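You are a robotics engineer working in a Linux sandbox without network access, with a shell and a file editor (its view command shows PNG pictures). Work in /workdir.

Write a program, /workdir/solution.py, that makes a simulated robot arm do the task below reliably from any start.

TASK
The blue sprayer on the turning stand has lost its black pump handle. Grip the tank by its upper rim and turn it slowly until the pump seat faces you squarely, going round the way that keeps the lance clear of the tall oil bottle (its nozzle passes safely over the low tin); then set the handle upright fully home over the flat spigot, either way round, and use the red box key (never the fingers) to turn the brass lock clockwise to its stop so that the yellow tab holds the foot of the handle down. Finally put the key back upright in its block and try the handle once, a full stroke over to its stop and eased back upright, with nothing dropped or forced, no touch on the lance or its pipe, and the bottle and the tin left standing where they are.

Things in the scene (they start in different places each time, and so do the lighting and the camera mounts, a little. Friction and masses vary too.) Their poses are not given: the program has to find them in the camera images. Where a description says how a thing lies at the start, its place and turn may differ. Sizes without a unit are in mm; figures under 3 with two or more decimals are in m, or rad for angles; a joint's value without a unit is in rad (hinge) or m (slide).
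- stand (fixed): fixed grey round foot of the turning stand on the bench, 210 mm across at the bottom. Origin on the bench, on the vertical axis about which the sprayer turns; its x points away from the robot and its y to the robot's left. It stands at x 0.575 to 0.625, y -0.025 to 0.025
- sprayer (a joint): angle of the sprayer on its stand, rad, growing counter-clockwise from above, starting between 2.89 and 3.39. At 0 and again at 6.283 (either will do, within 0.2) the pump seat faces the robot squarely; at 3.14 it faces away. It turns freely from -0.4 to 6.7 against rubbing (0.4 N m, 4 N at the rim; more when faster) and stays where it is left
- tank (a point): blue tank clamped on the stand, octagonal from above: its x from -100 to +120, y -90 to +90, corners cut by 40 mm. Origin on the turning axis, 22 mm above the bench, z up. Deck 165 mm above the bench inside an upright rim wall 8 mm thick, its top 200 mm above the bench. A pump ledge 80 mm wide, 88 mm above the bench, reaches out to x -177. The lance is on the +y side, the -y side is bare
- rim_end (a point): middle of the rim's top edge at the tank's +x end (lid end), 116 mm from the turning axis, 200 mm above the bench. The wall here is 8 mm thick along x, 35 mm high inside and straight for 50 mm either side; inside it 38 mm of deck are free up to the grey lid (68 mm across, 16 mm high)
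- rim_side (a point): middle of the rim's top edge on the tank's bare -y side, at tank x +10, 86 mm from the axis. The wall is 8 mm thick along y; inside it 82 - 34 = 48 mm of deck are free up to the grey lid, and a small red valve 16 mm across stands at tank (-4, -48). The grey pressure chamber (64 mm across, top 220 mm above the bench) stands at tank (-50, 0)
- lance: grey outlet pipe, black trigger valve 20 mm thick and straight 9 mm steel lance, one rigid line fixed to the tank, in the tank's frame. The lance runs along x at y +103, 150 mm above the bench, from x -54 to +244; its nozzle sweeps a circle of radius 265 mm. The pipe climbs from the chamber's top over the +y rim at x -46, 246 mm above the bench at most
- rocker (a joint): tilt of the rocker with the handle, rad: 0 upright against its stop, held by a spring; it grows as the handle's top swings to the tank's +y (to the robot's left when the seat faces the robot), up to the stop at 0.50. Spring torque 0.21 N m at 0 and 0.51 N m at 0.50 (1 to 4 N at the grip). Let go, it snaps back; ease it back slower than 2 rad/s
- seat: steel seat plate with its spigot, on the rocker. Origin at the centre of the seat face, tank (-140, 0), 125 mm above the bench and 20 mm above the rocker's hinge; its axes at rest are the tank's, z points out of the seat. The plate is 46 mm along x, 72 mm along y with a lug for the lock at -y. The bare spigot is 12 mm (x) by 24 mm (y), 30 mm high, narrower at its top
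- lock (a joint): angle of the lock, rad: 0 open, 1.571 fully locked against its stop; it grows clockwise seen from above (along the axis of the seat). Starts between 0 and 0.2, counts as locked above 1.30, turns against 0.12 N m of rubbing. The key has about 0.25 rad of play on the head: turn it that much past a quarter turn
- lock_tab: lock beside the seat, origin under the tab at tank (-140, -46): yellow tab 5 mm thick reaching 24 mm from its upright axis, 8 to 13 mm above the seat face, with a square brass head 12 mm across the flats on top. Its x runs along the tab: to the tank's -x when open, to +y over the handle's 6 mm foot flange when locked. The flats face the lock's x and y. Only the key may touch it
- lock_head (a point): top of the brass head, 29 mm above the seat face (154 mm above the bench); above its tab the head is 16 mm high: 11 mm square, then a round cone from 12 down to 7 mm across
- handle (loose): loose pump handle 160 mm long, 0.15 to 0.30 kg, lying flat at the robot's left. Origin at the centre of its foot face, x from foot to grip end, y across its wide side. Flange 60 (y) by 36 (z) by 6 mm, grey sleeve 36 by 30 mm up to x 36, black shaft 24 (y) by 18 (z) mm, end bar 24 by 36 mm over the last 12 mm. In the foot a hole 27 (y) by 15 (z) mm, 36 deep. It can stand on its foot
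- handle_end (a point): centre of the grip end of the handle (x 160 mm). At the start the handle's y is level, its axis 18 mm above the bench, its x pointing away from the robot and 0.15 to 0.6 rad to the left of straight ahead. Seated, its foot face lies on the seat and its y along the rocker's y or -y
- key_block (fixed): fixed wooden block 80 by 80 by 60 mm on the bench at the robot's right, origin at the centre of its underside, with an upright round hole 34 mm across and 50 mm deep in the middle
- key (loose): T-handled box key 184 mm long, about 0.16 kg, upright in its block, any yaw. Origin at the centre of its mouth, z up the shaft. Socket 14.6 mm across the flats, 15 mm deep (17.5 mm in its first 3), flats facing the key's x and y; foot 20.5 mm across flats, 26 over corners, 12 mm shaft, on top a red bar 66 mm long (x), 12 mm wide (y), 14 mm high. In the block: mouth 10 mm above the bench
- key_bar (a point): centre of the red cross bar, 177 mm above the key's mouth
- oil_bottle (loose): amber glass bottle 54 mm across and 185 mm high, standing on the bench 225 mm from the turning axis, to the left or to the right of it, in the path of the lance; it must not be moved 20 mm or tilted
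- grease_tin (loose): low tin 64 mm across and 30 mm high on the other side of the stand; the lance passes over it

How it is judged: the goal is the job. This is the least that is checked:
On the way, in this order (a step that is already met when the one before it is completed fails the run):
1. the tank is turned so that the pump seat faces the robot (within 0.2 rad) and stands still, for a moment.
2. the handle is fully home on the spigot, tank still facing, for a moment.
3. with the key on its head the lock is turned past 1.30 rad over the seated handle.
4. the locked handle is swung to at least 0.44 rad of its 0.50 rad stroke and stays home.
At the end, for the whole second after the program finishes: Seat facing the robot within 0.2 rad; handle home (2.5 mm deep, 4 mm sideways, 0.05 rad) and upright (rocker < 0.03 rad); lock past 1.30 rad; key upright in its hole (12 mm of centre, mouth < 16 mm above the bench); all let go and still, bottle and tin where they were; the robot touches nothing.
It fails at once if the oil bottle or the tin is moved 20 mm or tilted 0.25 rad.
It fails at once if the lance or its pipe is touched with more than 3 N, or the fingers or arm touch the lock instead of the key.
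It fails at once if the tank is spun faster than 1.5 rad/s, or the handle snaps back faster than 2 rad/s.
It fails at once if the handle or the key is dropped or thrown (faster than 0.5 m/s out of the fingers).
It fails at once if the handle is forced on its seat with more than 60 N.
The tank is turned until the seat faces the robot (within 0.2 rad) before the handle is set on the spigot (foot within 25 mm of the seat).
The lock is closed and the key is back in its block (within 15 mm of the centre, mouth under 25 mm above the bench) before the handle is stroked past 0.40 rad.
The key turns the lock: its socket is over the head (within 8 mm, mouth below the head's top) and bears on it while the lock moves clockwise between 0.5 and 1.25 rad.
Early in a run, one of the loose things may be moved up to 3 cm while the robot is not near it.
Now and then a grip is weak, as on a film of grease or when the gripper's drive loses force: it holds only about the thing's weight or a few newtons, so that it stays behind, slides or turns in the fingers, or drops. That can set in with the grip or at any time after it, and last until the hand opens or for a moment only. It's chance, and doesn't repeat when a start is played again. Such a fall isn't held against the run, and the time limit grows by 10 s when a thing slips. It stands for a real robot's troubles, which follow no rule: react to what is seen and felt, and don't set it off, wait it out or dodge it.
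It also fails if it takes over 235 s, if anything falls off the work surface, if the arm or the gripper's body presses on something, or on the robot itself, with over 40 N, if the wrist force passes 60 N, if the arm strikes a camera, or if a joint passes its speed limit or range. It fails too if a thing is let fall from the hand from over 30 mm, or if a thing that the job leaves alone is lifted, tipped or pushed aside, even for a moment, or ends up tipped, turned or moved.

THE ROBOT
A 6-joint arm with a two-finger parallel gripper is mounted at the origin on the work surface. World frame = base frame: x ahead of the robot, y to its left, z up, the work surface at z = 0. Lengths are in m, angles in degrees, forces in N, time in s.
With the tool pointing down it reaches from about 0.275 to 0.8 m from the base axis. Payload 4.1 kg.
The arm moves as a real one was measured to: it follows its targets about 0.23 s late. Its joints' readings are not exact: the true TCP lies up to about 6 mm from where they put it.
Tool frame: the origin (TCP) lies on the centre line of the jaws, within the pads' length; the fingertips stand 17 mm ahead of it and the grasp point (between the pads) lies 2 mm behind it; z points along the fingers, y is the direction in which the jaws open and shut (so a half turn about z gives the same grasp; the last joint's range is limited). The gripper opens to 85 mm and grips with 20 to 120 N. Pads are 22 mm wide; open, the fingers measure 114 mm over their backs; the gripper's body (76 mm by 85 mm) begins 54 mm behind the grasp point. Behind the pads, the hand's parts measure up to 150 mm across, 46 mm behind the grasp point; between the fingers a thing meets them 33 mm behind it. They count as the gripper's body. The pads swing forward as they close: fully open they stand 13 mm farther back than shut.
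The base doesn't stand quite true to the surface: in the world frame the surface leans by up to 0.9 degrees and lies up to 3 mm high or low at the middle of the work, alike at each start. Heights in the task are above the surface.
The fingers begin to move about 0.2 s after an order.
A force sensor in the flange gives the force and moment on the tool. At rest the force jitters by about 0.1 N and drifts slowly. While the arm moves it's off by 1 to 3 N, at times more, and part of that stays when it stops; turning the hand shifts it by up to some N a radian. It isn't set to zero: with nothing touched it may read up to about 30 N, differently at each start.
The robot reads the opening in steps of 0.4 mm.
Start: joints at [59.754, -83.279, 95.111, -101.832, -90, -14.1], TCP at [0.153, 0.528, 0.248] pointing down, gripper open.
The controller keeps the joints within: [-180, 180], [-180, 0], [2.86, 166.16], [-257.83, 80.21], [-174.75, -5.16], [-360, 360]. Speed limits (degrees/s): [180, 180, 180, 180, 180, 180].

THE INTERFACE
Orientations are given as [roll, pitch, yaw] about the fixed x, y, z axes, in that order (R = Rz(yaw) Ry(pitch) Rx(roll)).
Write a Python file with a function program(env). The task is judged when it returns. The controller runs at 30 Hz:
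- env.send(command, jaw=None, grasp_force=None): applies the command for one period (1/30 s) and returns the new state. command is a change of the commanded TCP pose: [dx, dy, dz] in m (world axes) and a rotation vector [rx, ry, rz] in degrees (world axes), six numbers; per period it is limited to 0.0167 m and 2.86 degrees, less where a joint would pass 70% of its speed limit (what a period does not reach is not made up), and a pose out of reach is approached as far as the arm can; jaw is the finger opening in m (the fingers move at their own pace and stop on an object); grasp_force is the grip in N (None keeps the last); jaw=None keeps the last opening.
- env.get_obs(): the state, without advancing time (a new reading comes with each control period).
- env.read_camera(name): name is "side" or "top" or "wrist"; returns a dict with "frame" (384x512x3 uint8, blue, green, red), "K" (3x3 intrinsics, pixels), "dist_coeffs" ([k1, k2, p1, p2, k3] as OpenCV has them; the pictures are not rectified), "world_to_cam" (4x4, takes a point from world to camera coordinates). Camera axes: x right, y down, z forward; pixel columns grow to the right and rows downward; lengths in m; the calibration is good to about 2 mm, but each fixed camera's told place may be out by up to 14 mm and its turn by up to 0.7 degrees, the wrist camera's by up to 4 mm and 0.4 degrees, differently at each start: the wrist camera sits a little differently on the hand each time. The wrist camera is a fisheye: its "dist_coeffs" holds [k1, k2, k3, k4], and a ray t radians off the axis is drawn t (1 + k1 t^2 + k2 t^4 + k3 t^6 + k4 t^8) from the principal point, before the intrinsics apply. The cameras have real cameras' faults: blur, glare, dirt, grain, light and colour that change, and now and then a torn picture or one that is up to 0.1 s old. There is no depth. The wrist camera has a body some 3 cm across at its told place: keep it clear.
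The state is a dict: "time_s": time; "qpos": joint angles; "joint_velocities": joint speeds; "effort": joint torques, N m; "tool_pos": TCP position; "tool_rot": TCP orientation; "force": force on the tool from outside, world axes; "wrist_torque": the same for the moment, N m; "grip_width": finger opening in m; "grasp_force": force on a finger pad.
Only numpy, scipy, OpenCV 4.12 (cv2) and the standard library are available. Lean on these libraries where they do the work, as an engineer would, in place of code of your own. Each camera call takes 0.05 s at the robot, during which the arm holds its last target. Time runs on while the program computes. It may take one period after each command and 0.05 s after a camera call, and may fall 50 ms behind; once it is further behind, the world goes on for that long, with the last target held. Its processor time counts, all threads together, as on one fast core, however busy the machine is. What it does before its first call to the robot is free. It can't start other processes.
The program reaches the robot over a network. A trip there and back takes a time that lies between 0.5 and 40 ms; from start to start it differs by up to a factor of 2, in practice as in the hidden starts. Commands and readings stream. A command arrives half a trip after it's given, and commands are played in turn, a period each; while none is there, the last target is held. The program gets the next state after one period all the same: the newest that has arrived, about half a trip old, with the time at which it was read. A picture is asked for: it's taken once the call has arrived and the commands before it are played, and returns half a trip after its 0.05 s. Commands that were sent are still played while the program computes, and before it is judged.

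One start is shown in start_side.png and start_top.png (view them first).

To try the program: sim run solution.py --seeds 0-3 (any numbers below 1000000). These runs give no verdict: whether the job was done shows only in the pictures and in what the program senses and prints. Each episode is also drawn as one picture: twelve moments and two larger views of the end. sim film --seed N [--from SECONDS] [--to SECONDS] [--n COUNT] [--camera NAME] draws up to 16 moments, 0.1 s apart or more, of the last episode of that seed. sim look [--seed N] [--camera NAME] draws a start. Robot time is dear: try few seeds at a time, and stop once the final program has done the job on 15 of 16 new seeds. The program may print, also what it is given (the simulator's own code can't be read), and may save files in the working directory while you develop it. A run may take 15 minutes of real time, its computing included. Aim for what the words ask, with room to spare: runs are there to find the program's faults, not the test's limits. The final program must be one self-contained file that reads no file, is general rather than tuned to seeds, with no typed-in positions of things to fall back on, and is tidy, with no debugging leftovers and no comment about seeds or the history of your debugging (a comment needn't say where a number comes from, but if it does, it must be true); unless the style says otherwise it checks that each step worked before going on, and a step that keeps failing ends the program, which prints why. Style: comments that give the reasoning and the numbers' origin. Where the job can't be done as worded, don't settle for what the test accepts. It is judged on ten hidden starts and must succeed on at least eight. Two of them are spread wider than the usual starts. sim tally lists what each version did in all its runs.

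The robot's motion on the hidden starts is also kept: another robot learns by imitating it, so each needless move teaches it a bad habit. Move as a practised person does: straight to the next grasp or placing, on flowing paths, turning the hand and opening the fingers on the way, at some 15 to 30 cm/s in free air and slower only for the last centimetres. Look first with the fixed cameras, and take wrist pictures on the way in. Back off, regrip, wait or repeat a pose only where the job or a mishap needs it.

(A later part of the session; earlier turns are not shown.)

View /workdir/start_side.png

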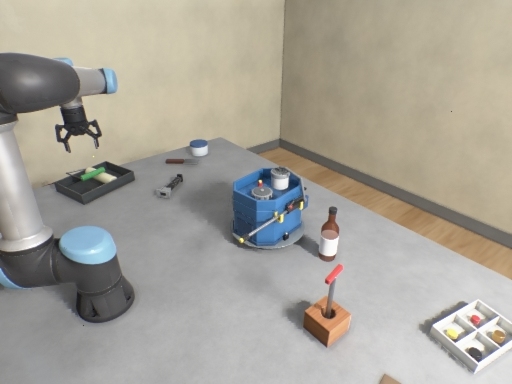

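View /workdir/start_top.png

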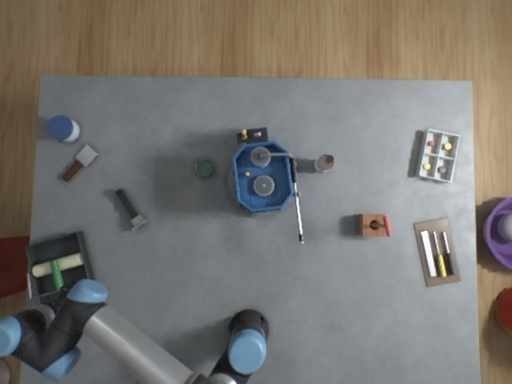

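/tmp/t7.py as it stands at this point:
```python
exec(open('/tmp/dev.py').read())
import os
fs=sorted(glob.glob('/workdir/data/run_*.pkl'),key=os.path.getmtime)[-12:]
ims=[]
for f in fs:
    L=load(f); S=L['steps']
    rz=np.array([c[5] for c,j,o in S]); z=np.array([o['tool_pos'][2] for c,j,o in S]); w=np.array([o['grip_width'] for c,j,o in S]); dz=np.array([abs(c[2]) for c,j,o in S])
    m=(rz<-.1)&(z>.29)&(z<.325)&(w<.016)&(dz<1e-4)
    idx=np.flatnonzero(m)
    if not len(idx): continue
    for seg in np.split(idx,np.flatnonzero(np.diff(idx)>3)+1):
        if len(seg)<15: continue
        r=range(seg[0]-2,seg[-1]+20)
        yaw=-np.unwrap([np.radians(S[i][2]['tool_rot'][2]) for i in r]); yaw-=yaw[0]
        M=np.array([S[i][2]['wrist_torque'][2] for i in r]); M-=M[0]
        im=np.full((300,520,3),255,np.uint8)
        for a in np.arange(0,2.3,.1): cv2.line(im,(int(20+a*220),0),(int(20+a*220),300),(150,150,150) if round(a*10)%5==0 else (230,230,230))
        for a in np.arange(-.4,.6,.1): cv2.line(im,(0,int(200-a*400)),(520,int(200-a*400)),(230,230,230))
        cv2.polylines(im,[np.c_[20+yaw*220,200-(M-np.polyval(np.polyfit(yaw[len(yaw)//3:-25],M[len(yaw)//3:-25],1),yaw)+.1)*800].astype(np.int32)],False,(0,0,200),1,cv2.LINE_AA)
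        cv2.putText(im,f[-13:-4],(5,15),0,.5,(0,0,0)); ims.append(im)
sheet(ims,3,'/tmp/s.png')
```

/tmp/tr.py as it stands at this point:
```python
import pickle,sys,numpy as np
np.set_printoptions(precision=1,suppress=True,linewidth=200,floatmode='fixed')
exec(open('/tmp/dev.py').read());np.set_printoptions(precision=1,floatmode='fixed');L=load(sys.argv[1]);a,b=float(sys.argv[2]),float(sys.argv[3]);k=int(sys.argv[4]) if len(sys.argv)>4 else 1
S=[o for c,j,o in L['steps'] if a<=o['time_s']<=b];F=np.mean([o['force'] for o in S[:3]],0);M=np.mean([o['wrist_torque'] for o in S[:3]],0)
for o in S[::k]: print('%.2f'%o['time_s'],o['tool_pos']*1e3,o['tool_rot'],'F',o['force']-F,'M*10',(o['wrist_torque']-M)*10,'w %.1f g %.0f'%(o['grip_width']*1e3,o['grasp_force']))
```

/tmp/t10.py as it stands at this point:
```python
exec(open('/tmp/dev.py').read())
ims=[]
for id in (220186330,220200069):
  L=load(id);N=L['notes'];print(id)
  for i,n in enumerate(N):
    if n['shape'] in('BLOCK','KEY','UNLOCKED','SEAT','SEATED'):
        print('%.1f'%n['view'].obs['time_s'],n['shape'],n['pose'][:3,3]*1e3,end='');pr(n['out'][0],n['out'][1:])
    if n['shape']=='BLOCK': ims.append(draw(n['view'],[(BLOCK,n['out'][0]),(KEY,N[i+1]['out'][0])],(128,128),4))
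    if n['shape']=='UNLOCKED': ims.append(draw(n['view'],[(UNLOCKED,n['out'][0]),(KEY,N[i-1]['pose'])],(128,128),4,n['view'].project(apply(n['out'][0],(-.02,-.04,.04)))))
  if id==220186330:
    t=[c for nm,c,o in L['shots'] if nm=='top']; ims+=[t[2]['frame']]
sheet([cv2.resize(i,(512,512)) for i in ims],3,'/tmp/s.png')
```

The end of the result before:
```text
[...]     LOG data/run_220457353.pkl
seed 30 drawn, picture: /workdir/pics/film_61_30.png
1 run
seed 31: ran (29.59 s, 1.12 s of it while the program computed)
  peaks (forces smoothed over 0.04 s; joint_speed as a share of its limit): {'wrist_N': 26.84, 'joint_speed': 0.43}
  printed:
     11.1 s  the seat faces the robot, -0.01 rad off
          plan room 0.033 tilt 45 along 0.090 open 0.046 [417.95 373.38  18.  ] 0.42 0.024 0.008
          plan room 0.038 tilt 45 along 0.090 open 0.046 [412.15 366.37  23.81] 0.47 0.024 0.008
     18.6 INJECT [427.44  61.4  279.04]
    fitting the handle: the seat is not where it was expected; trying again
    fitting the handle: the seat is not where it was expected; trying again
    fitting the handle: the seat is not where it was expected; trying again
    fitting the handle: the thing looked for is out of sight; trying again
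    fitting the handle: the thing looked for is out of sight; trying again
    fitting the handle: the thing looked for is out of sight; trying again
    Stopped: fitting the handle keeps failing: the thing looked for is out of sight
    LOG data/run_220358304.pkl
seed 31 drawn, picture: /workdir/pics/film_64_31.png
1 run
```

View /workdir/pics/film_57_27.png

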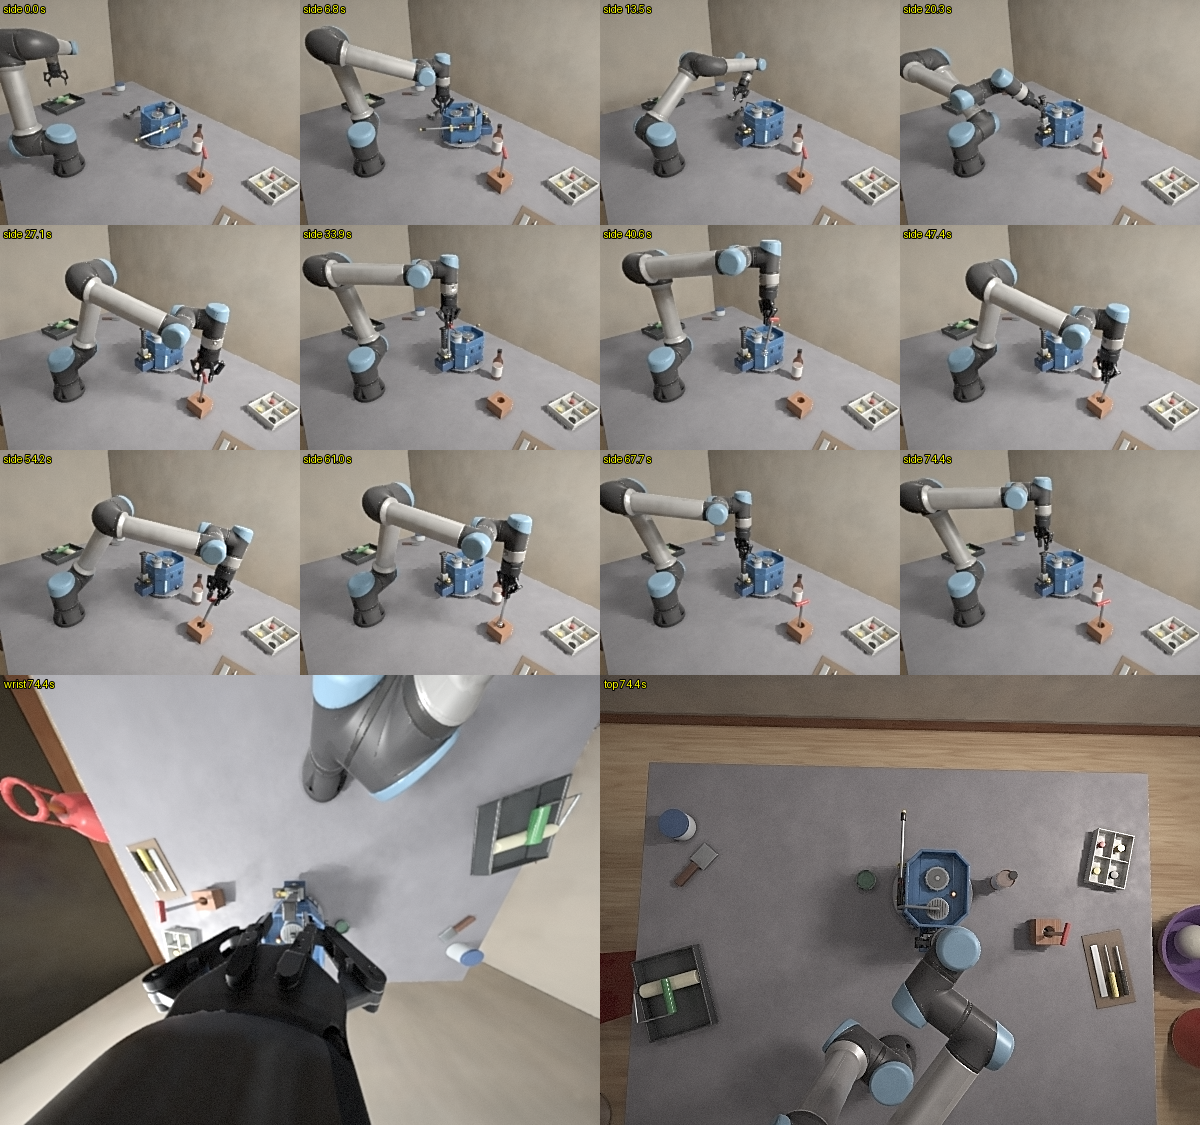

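```bash
cd /workdir && sed -i 's/\[-12:\]/[-8:]/' /tmp/t7.py; python3 /tmp/t7.py 2>/dev/null; cp /tmp/s.png /tmp/s1.png
cat > /tmp/t10.py <<'E'
exec(open('/tmp/dev.py').read())
L=load(220457353)
F=np.array([o['force'] for c,j,o in L['steps']]);t=np.array([o['time_s'] for c,j,o in L['steps']])
d=norm(F[6:]-F[:-6],axis=1);
for i in np.argsort(-d)[:6]: print('%.2f %.1f'%(t[i+6],d[i]),L['steps'][i+6][2]['tool_pos']*1e3)
ims=[]
L=load(220358304)
for n in L['notes']:
    if n['view'].obs['time_s']>18 and len(ims)<6:
        print('%.1f'%n['view'].obs['time_s'],n['shape'],n['view'].obs['grip_width'],end='');pr(n['out'][0],n['out'][1:])
        ims.append(draw(n['view'],[(globals()[n['shape']],n['out'][0])],(256,256),2,(256,170)))
sheet(ims,3,'/tmp/s.png')
E
python3 /tmp/t10.py
```

View /tmp/s1.png

View /tmp/s.png

```text
49.63 47.4 [ 379.6  -584.45   24.56]
49.60 46.5 [ 379.73 -584.84   23.46]
49.67 45.2 [ 379.51 -584.39   26.97]
49.70 38.9 [ 379.37 -584.41   30.47]
49.17 34.1 [ 380.48 -586.17   21.8 ]
49.57 33.0 [ 379.88 -585.67   22.85]
19.7 HANDLE 0.02291   [453.53 -41.76 188.39] [  0.98 -89.5   -1.23] [0.36 0.25]
19.7 HANDLE 0.02291   [473.08 -42.47 236.38] [-179.96  -77.06  179.83] [0.56 0.31]
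19.7 SEAT 0.02291   [450.88 -36.21 136.01] [ 0.01 -0.   -0.31] [0.49 0.3 ]
21.7 HANDLE 0.02291   [451.97 -44.49 182.71] [-29.45 -89.55  29.21] [0.38 0.21]
21.7 HANDLE 0.02291   [489.04 -43.64 253.82] [179.83 -59.5  179.73] [1.   0.55]
21.7 SEAT 0.02291   [436.2  -38.39 122.28] [ 0.11 -0.09 -1.8 ] [0.47 0.25]
```

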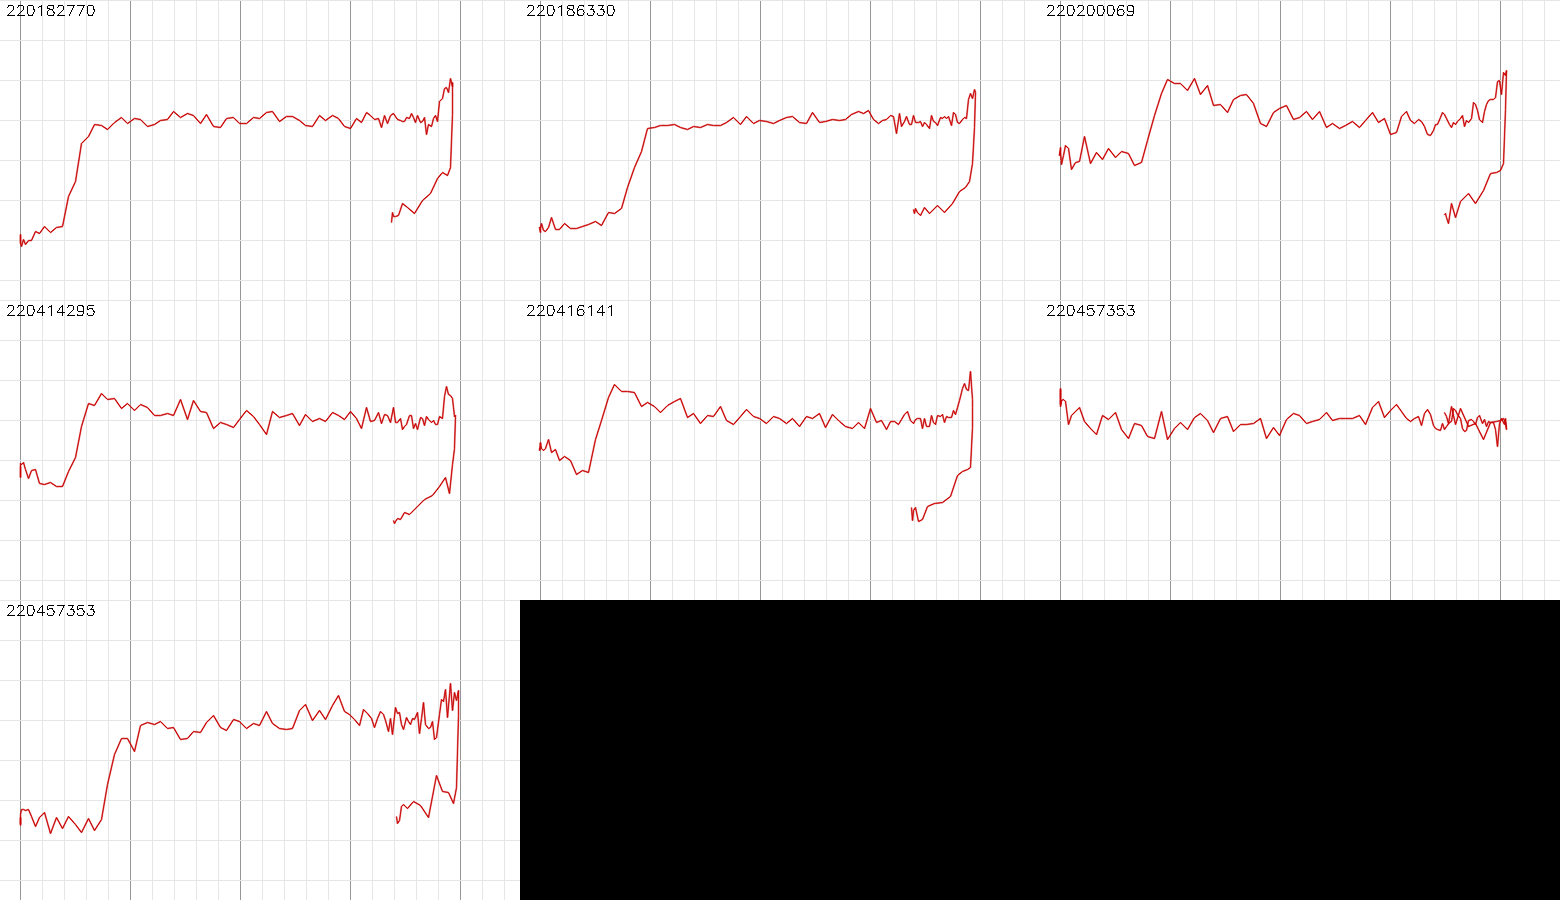

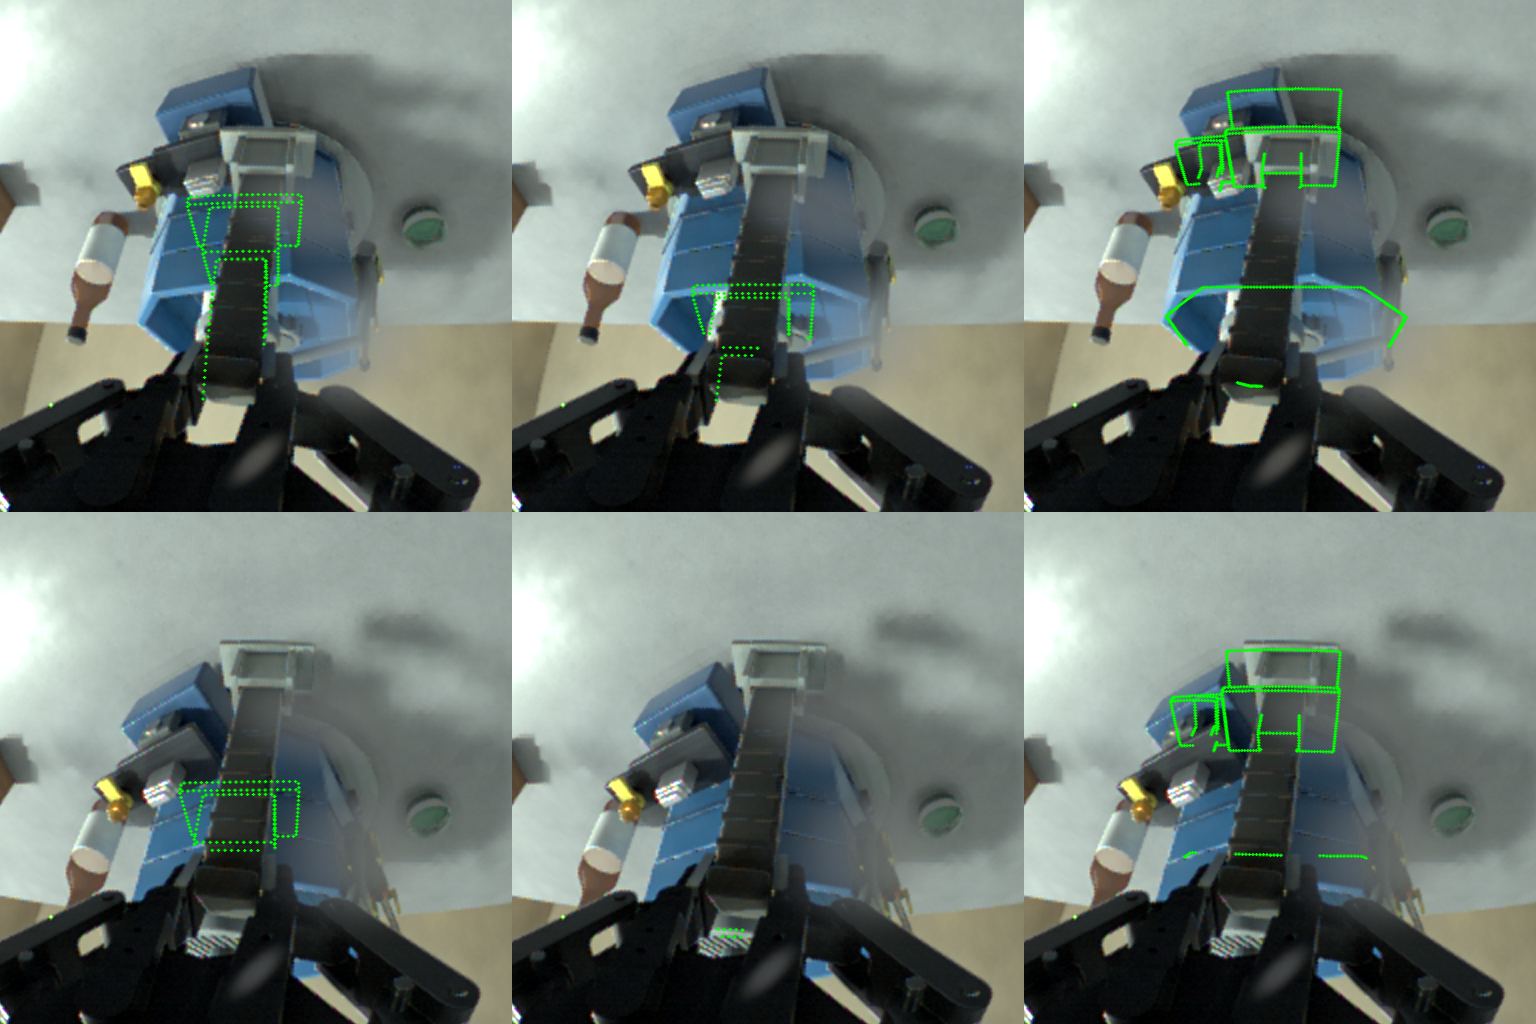

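```bash
cd /workdir && python3 /tmp/tr.py 220457353 48.0 49.8 2; python3 /tmp/tr.py 220457353 32.6 34.8 3
```

```text
48.00 [ 386.3 -592.5   27.1] [179.6 -30.5  89.3] F [-0.2  0.0 -0.1] M*10 [-0.1  0.1 -0.1] w 34.0 g 0
48.07 [ 386.3 -592.5   25.7] [179.6 -30.5  89.3] F [ 0.1  0.2 -0.1] M*10 [ 0.1 -0.0  0.1] w 34.0 g 0
48.13 [ 386.3 -592.5   24.8] [179.6 -30.5  89.3] F [-0.2 -0.2  0.1] M*10 [0.0 0.1 0.1] w 34.0 g 0
48.20 [ 386.3 -592.5   24.3] [179.6 -30.5  89.3] F [-0.1 -0.1  0.1] M*10 [0.0 0.0 0.0] w 34.0 g 0
48.27 [ 386.3 -592.5   24.1] [179.6 -30.5  89.3] F [ 0.0 -0.1 -0.1] M*10 [0.2 0.1 0.1] w 34.0 g 0
48.33 [ 386.3 -592.5   23.8] [179.6 -30.5  89.3] F [-0.4 -0.4 -0.0] M*10 [ 0.1 -0.0  0.1] w 34.0 g 0
48.40 [ 386.3 -592.5   23.3] [179.6 -30.5  89.3] F [-0.3 -0.3  0.1] M*10 [ 0.1 -0.1  0.1] w 34.0 g 0
48.47 [ 386.3 -592.5   22.6] [179.6 -30.5  89.3] F [0.1 0.3 0.4] M*10 [0.1 0.1 0.1] w 34.0 g 0
48.53 [ 386.3 -592.5   22.0] [179.6 -30.5  89.3] F [-0.3  0.1  3.9] M*10 [4.3 1.0 0.1] w 34.0 g 2
48.60 [ 386.3 -592.6   21.8] [179.6 -30.4  89.3] F [-1.3  1.4  9.7] M*10 [15.3  3.5  1.3] w 34.0 g 5
48.67 [ 386.0 -592.2   21.4] [179.6 -30.4  89.3] F [ 2.4 -6.3 20.3] M*10 [12.7 -4.4 -3.1] w 34.0 g 10
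48.73 [ 385.4 -591.4   21.2] [179.4 -30.1  89.3] F [ 11.7 -21.9  23.3] M*10 [-21.8 -25.1 -12.9] w 34.0 g 11
48.80 [ 384.4 -589.8   21.3] [179.3 -30.0  89.4] F [ 10.7 -19.8  20.6] M*10 [-19.8 -23.1 -12.0] w 34.0 g 10
48.87 [ 383.6 -588.3   21.2] [179.3 -29.9  89.4] F [ 11.2 -21.8  22.1] M*10 [-22.9 -25.1 -12.7] w 34.0 g 11
48.93 [ 383.2 -587.6   21.2] [179.3 -29.9  89.4] F [ 13.8 -25.8  23.9] M*10 [-27.3 -29.5 -15.3] w 34.0 g 12
49.00 [ 383.0 -587.3   21.2] [179.2 -29.8  89.4] F [ 12.0 -22.9  24.5] M*10 [-22.9 -27.5 -13.9] w 34.0 g 12
49.07 [ 381.3 -587.2   21.5] [179.5 -29.8  89.3] F [-10.3 -19.4  40.1] M*10 [ 6.4 25.0 14.9] w 26.1 g 20
49.13 [ 380.5 -586.5   21.8] [179.5 -29.9  89.3] F [ -7.2 -12.1  43.7] M*10 [29.3 17.5  9.7] w 16.2 g 22
49.20 [ 380.5 -586.1   22.0] [179.5 -30.0  89.3] F [ -4.3 -10.8  42.3] M*10 [29.5 11.7  6.5] w 8.3 g 99
49.27 [ 380.4 -586.1   22.0] [179.4 -29.9  89.3] F [ -3.6 -13.4  44.0] M*10 [26.8  8.1  4.4] w 8.3 g 98
49.33 [ 380.3 -586.0   22.0] [179.4 -29.9  89.3] F [ -1.5 -13.8  43.9] M*10 [25.0  2.8  1.7] w 8.3 g 100
49.40 [ 380.2 -586.0   22.0] [179.4 -29.9  89.3] F [ -0.2 -14.6  43.2] M*10 [22.8 -0.4  0.0] w 8.3 g 100
49.47 [ 380.1 -586.0   22.1] [179.4 -29.9  89.3] F [  0.2 -15.3  38.9] M*10 [16.3 -1.7 -0.4] w 8.3 g 101
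49.53 [ 380.0 -585.9   22.5] [179.4 -29.9  89.3] F [  0.9 -16.4  24.7] M*10 [-6.4 -1.9 -0.7] w 7.9 g 101
49.60 [ 379.7 -584.8   23.5] [179.5 -30.2  89.3] F [ 0.8 -2.8 -1.8] M*10 [-11.8  -0.7  -0.5] w 7.9 g 98
49.67 [ 379.5 -584.4   27.0] [179.6 -30.3  89.3] F [  1.2 -12.7  -6.2] M*10 [-39.3  -0.6  -0.6] w 7.9 g 98
49.73 [ 379.4 -584.4   34.9] [179.6 -30.3  89.2] F [  0.1 -11.1  -5.9] M*10 [-36.9   0.2   0.1] w 7.9 g 98
49.80 [ 379.4 -584.4   46.3] [179.6 -30.3  89.2] F [  0.0 -10.7  -5.4] M*10 [-32.0   0.2   0.2] w 7.9 g 98
32.60 [ 443.6 -100.6  338.7] [180.0   0.2 -93.7] F [ 0.2  0.0 -0.0] M*10 [-0.0  0.2 -0.0] w 10.7 g 78
32.70 [ 443.6 -100.6  337.4] [180.0   0.2 -93.7] F [0.2 0.5 0.2] M*10 [-0.2  0.1 -0.0] w 10.7 g 78
32.80 [ 443.6 -100.6  336.0] [180.0   0.2 -93.7] F [ 0.2  0.7 -0.2] M*10 [-0.1  0.1  0.2] w 10.7 g 78
32.90 [ 443.6 -100.6  334.7] [180.0   0.2 -93.7] F [ 0.3  0.4 -0.3] M*10 [-0.1 -0.0  0.1] w 10.7 g 78
33.00 [ 443.6 -100.6  333.4] [180.0   0.2 -93.7] F [0.3 0.5 0.1] M*10 [-0.2 -0.0 -0.1] w 10.7 g 78
33.10 [ 443.6 -100.6  332.1] [180.0   0.2 -93.7] F [ 0.7  0.1 -0.3] M*10 [-0.2  0.1  0.3] w 10.7 g 78
33.20 [ 443.6 -100.6  330.8] [180.0   0.2 -93.7] F [ 0.3  0.5 -0.6] M*10 [-0.1  0.3  0.2] w 10.7 g 78
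33.30 [ 443.6 -100.6  329.5] [180.0   0.2 -93.7] F [ 0.2  0.4 -0.9] M*10 [-0.1  0.2  0.1] w 10.7 g 78
33.40 [ 443.6 -100.6  328.3] [180.0   0.2 -93.7] F [ 0.3  0.1 -0.5] M*10 [-0.2  0.2  0.2] w 10.7 g 78
33.50 [ 443.6 -100.6  327.0] [180.0   0.2 -93.7] F [ 0.5 -0.4 -0.4] M*10 [-0.0  0.2 -0.0] w 10.7 g 78
33.60 [ 443.6 -100.6  325.8] [180.0   0.2 -93.7] F [ 0.4  0.3 -0.6] M*10 [-0.1  0.2  0.1] w 10.7 g 78
33.70 [ 443.6 -100.6  324.6] [180.0   0.2 -93.7] F [ 0.3  0.2 -0.7] M*10 [-0.0  0.2  0.1] w 10.7 g 78
33.80 [ 443.6 -100.6  323.4] [180.0   0.2 -93.7] F [ 0.5  0.5 -0.2] M*10 [-0.1  0.2  0.2] w 10.7 g 78
33.90 [ 443.6 -100.6  322.3] [180.0   0.2 -93.7] F [ 0.6  0.3 -0.3] M*10 [-0.1  0.2  0.2] w 10.7 g 78
34.00 [ 443.7 -100.7  321.4] [-180.0    0.2  -93.7] F [-0.3  0.5  5.7] M*10 [0.7 1.9 0.1] w 10.7 g 79
34.10 [ 443.5 -100.7  320.3] [180.0   0.2 -93.7] F [-0.1  0.0 -0.4] M*10 [-2.2  0.6  0.3] w 10.7 g 78
34.20 [ 443.5 -100.6  320.9] [180.0   0.2 -93.7] F [-0.7  0.3 -0.4] M*10 [-1.9  1.2  0.3] w 10.7 g 78
34.30 [ 443.6 -100.7  321.9] [180.0   0.2 -93.7] F [-0.2  0.3 -1.1] M*10 [-1.5  1.0  0.3] w 10.7 g 78
34.40 [ 443.6 -100.6  322.3] [180.0   0.2 -94.6] F [-0.3  0.3 -1.0] M*10 [-0.1  0.2  0.2] w 10.7 g 78
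34.50 [ 443.6 -100.6  322.4] [180.0   0.2 -96.7] F [-0.6 -0.1 -0.8] M*10 [-0.2  0.2  0.1] w 10.7 g 78
34.60 [ 443.6 -100.6  322.4] [ 180.0    0.2 -100.1] F [ 0.2 -0.1 -0.0] M*10 [-0.5  0.3  0.2] w 10.7 g 78
34.70 [ 443.6 -100.6  322.5] [ 180.0    0.2 -104.8] F [-1.0  0.1 -1.1] M*10 [-0.8  0.2  0.5] w 10.7 g 78
34.80 [ 443.6 -100.6  322.5] [ 180.0    0.2 -109.8] F [-0.1  0.0 -0.3] M*10 [-1.2  0.4  0.6] w 10.7 g 78
```

```bash
cd /workdir && cat > /tmp/t10.py <<'E'
exec(open('/tmp/dev.py').read())
L=load(220457353);S=L['steps']
p=S[0][2]['tool_pos'].copy()
for i,(c,j,o) in enumerate(S):
    p=p+c[:3]
    if 48.3<o['time_s']<49.1 or (40<o['time_s']<48.3 and i%10==0): print('%.2f'%o['time_s'],c[:3]*1e3,c[3:],(p-o['tool_pos'])*1e3,o['qpos'])
E
python3 /tmp/t10.py
```

```text
40.10 [-0.11 -0.93 -2.15] [0. 0. 0.] [ -2.7  -15.81 -38.14] [ -59.94  -78.59   81.65  -93.15  -89.88 -226.76]
40.43 [0. 0. 0.] [0. 0. 0.] [-0.1  -0.54 -1.35] [ -60.85  -76.91   84.67  -97.84  -89.87 -227.68]
40.77 [0. 0. 0.] [0. 0. 0.] [ 0.03 -0.01 -0.04] [ -60.89  -76.87   84.81  -98.06  -89.87 -227.72]
41.10 [ 0.    0.03 -1.82] [ 0.01  0.02 -0.  ] [ 0.01  0.12 -6.74] [ -60.88  -76.85   84.92  -98.2   -89.88 -227.72]
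41.43 [-0.   -0.01  0.35] [-0. -0. -0.] [ 0.04  0.02 -1.78] [ -60.83  -76.57   86.1   -99.53  -89.98 -227.66]
41.82 [0.01 0.05 3.27] [-0.    0.    0.37] [0.07 0.06 7.03] [ -60.82  -76.54   86.25  -99.7   -90.   -227.69]
42.15 [0.03 0.13 9.09] [ 0.   -0.    1.03] [-0.05  1.25 57.46] [ -60.79  -77.06   81.88  -94.76  -90.   -231.55]
42.48 [-0.   -0.01 -0.94] [ 0.   -0.   -0.11] [-0.39  1.02 13.34] [ -60.73  -77.09   71.52  -84.5   -90.   -239.43]
43.58 [-0.   -0.05  0.  ] [-0.    0.01 -0.03] [ 0.02 -0.05  0.01] [ -60.72  -77.02   69.81  -82.79  -90.   -240.72]
43.91 [-0.28 -3.79  0.  ] [ 0.12  0.71 -2.09] [ -1.09 -15.82  -0.1 ] [ -60.65  -76.2    68.65  -82.    -90.67 -238.28]
44.24 [-0.26 -3.59  0.  ] [ 0.35  0.59 -1.99] [ -2.01 -23.93  -0.54] [ -60.76  -69.45   58.74  -74.43  -93.98 -222.21]
44.58 [-0.26 -3.59  0.  ] [ 0.53  0.43 -1.99] [ -2.63 -23.27  -1.16] [ -62.14  -58.49   41.19  -60.63  -94.93 -203.47]
44.91 [-0.26 -3.59  0.  ] [ 0.64  0.23 -1.99] [ -2.13 -25.45  -0.48] [ -64.72  -42.38   12.42  -40.95  -92.33 -187.62]
45.24 [-0.17 -2.29 -3.39] [ 0.43  0.01 -1.26] [ 12.49 -47.38  11.32] [ -68.76  -36.2     3.59  -32.9   -86.41 -173.82]
45.58 [ 0.02  0.23 -9.93] [-0.04  0.    0.13] [ 18.87 -34.26 -33.93] [ -71.68  -39.75   17.8   -40.67  -81.42 -165.64]
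45.91 [ 0.    0.   -9.33] [0. 0. 0.] [ 19.28 -33.75 -37.28] [ -71.87  -45.1    41.23  -58.49  -81.05 -165.02]
46.24 [ 0.    0.   -4.48] [0. 0. 0.] [ 19.73 -35.04 -24.26] [ -71.87  -44.52   53.88  -71.7   -81.05 -165.01]
46.58 [0.   0.   0.28] [0. 0. 0.] [ 20.19 -36.41  24.23] [ -71.87  -42.95   58.58  -77.93  -81.05 -165.01]
46.97 [ 0.36 -0.4  -0.65] [ 0.   -0.   -0.01] [ 39.05 -70.49  49.39] [ -71.86  -42.34   57.6   -77.27  -80.94 -164.8 ]
47.30 [ 0.08  0.58 -4.1 ] [ 0.   -0.   -0.04] [ 27.4  -43.69   9.93] [ -71.63  -37.85   48.99  -72.31  -80.32 -163.7 ]
47.63 [-0.01 -0.05 -1.65] [-0.  0.  0.] [ 25.59 -45.49  18.28] [ -71.51  -36.71   51.7   -76.04  -80.05 -163.27]
47.97 [ 0.    0.   -0.07] [0. 0. 0.] [ 25.5  -45.79  28.86] [ -71.5   -35.89   52.9   -78.06  -80.04 -163.24]
48.33 [ 0.    0.   -0.33] [0. 0. 0.] [ 25.46 -45.78  31.35] [ -71.5   -35.68   53.15  -78.53  -80.03 -163.24]
48.37 [ 0.    0.   -0.33] [0. 0. 0.] [ 25.47 -45.77  31.27] [ -71.5   -35.67   53.17  -78.56  -80.03 -163.24]
48.40 [ 0.    0.   -0.33] [0. 0. 0.] [ 25.5  -45.74  31.21] [ -71.5   -35.66   53.18  -78.59  -80.03 -163.24]
48.43 [ 0.    0.   -0.33] [0. 0. 0.] [ 25.49 -45.76  31.21] [ -71.5   -35.64   53.2   -78.62  -80.03 -163.24]
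48.47 [ 0.    0.   -0.33] [0. 0. 0.] [ 25.5  -45.77  31.21] [ -71.5   -35.62   53.22  -78.66  -80.04 -163.24]
48.50 [ 0.    0.   -0.33] [0. 0. 0.] [ 25.49 -45.78  31.17] [ -71.5   -35.61   53.24  -78.69  -80.03 -163.24]
48.53 [ 0.    0.   -0.33] [0. 0. 0.] [ 25.47 -45.78  31.16] [ -71.5   -35.59   53.25  -78.72  -80.03 -163.24]
48.57 [ 0.    0.   -0.33] [0. 0. 0.] [ 25.46 -45.75  30.97] [ -71.5   -35.59   53.27  -78.75  -80.03 -163.24]
48.60 [-5.26  9.26 -4.55] [0. 0. 0.] [ 20.23 -36.45  26.51] [ -71.51  -35.58   53.28  -78.77  -80.03 -163.24]
48.63 [0.   0.   0.78] [0. 0. 0.] [ 20.26 -36.53  27.45] [ -71.51  -35.6    53.32  -78.81  -80.03 -163.24]
48.67 [-0.    0.    1.81] [0. 0. 0.] [ 20.55 -36.81  29.53] [ -71.52  -35.71   53.57  -79.02  -80.02 -163.25]
48.70 [0.   0.   1.49] [0. 0. 0.] [ 20.83 -37.18  31.16] [ -71.55  -35.91   53.98  -79.39  -80.   -163.27]
48.73 [0.  0.  0.1] [0. 0. 0.] [ 21.12 -37.63  31.27] [ -71.56  -36.14   54.4   -79.76  -79.98 -163.29]
48.77 [ 0.    0.   -0.97] [0. 0. 0.] [ 21.58 -38.32  30.24] [ -71.58  -36.35   54.79  -80.04  -79.97 -163.31]
48.80 [ 0.    0.   -0.65] [0. 0. 0.] [ 22.11 -39.24  29.56] [ -71.6   -36.54   55.14  -80.22  -79.98 -163.33]
48.83 [ 0.    0.   -0.04] [0. 0. 0.] [ 22.57 -40.08  29.53] [ -71.61  -36.69   55.44  -80.37  -79.99 -163.34]
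48.87 [0. 0. 0.] [0. 0. 0.] [ 22.92 -40.7   29.58] [ -71.62  -36.81   55.68  -80.5   -79.99 -163.35]
48.90 [0. 0. 0.] [0. 0. 0.] [ 23.16 -41.11  29.6 ] [ -71.63  -36.91   55.87  -80.63  -79.99 -163.36]
48.93 [0. 0. 0.] [0. 0. 0.] [ 23.34 -41.39  29.64] [ -71.64  -36.99   56.02  -80.73  -79.99 -163.36]
48.97 [0. 0. 0.] [0. 0. 0.] [ 23.52 -41.61  29.67] [ -71.65  -37.05   56.14  -80.81  -79.99 -163.37]
49.00 [0. 0. 0.] [0. 0. 0.] [ 23.57 -41.73  29.65] [ -71.65  -37.1    56.22  -80.88  -79.98 -163.37]
49.03 [0. 0. 0.] [0. 0. 0.] [ 24.04 -41.81  29.57] [ -71.66  -37.14   56.29  -80.91  -80.05 -163.37]
49.07 [-0.18  0.01 -0.  ] [0. 0. 0.] [ 25.05 -41.84  29.33] [ -71.71  -37.2    56.34  -80.86  -80.18 -163.37]
```

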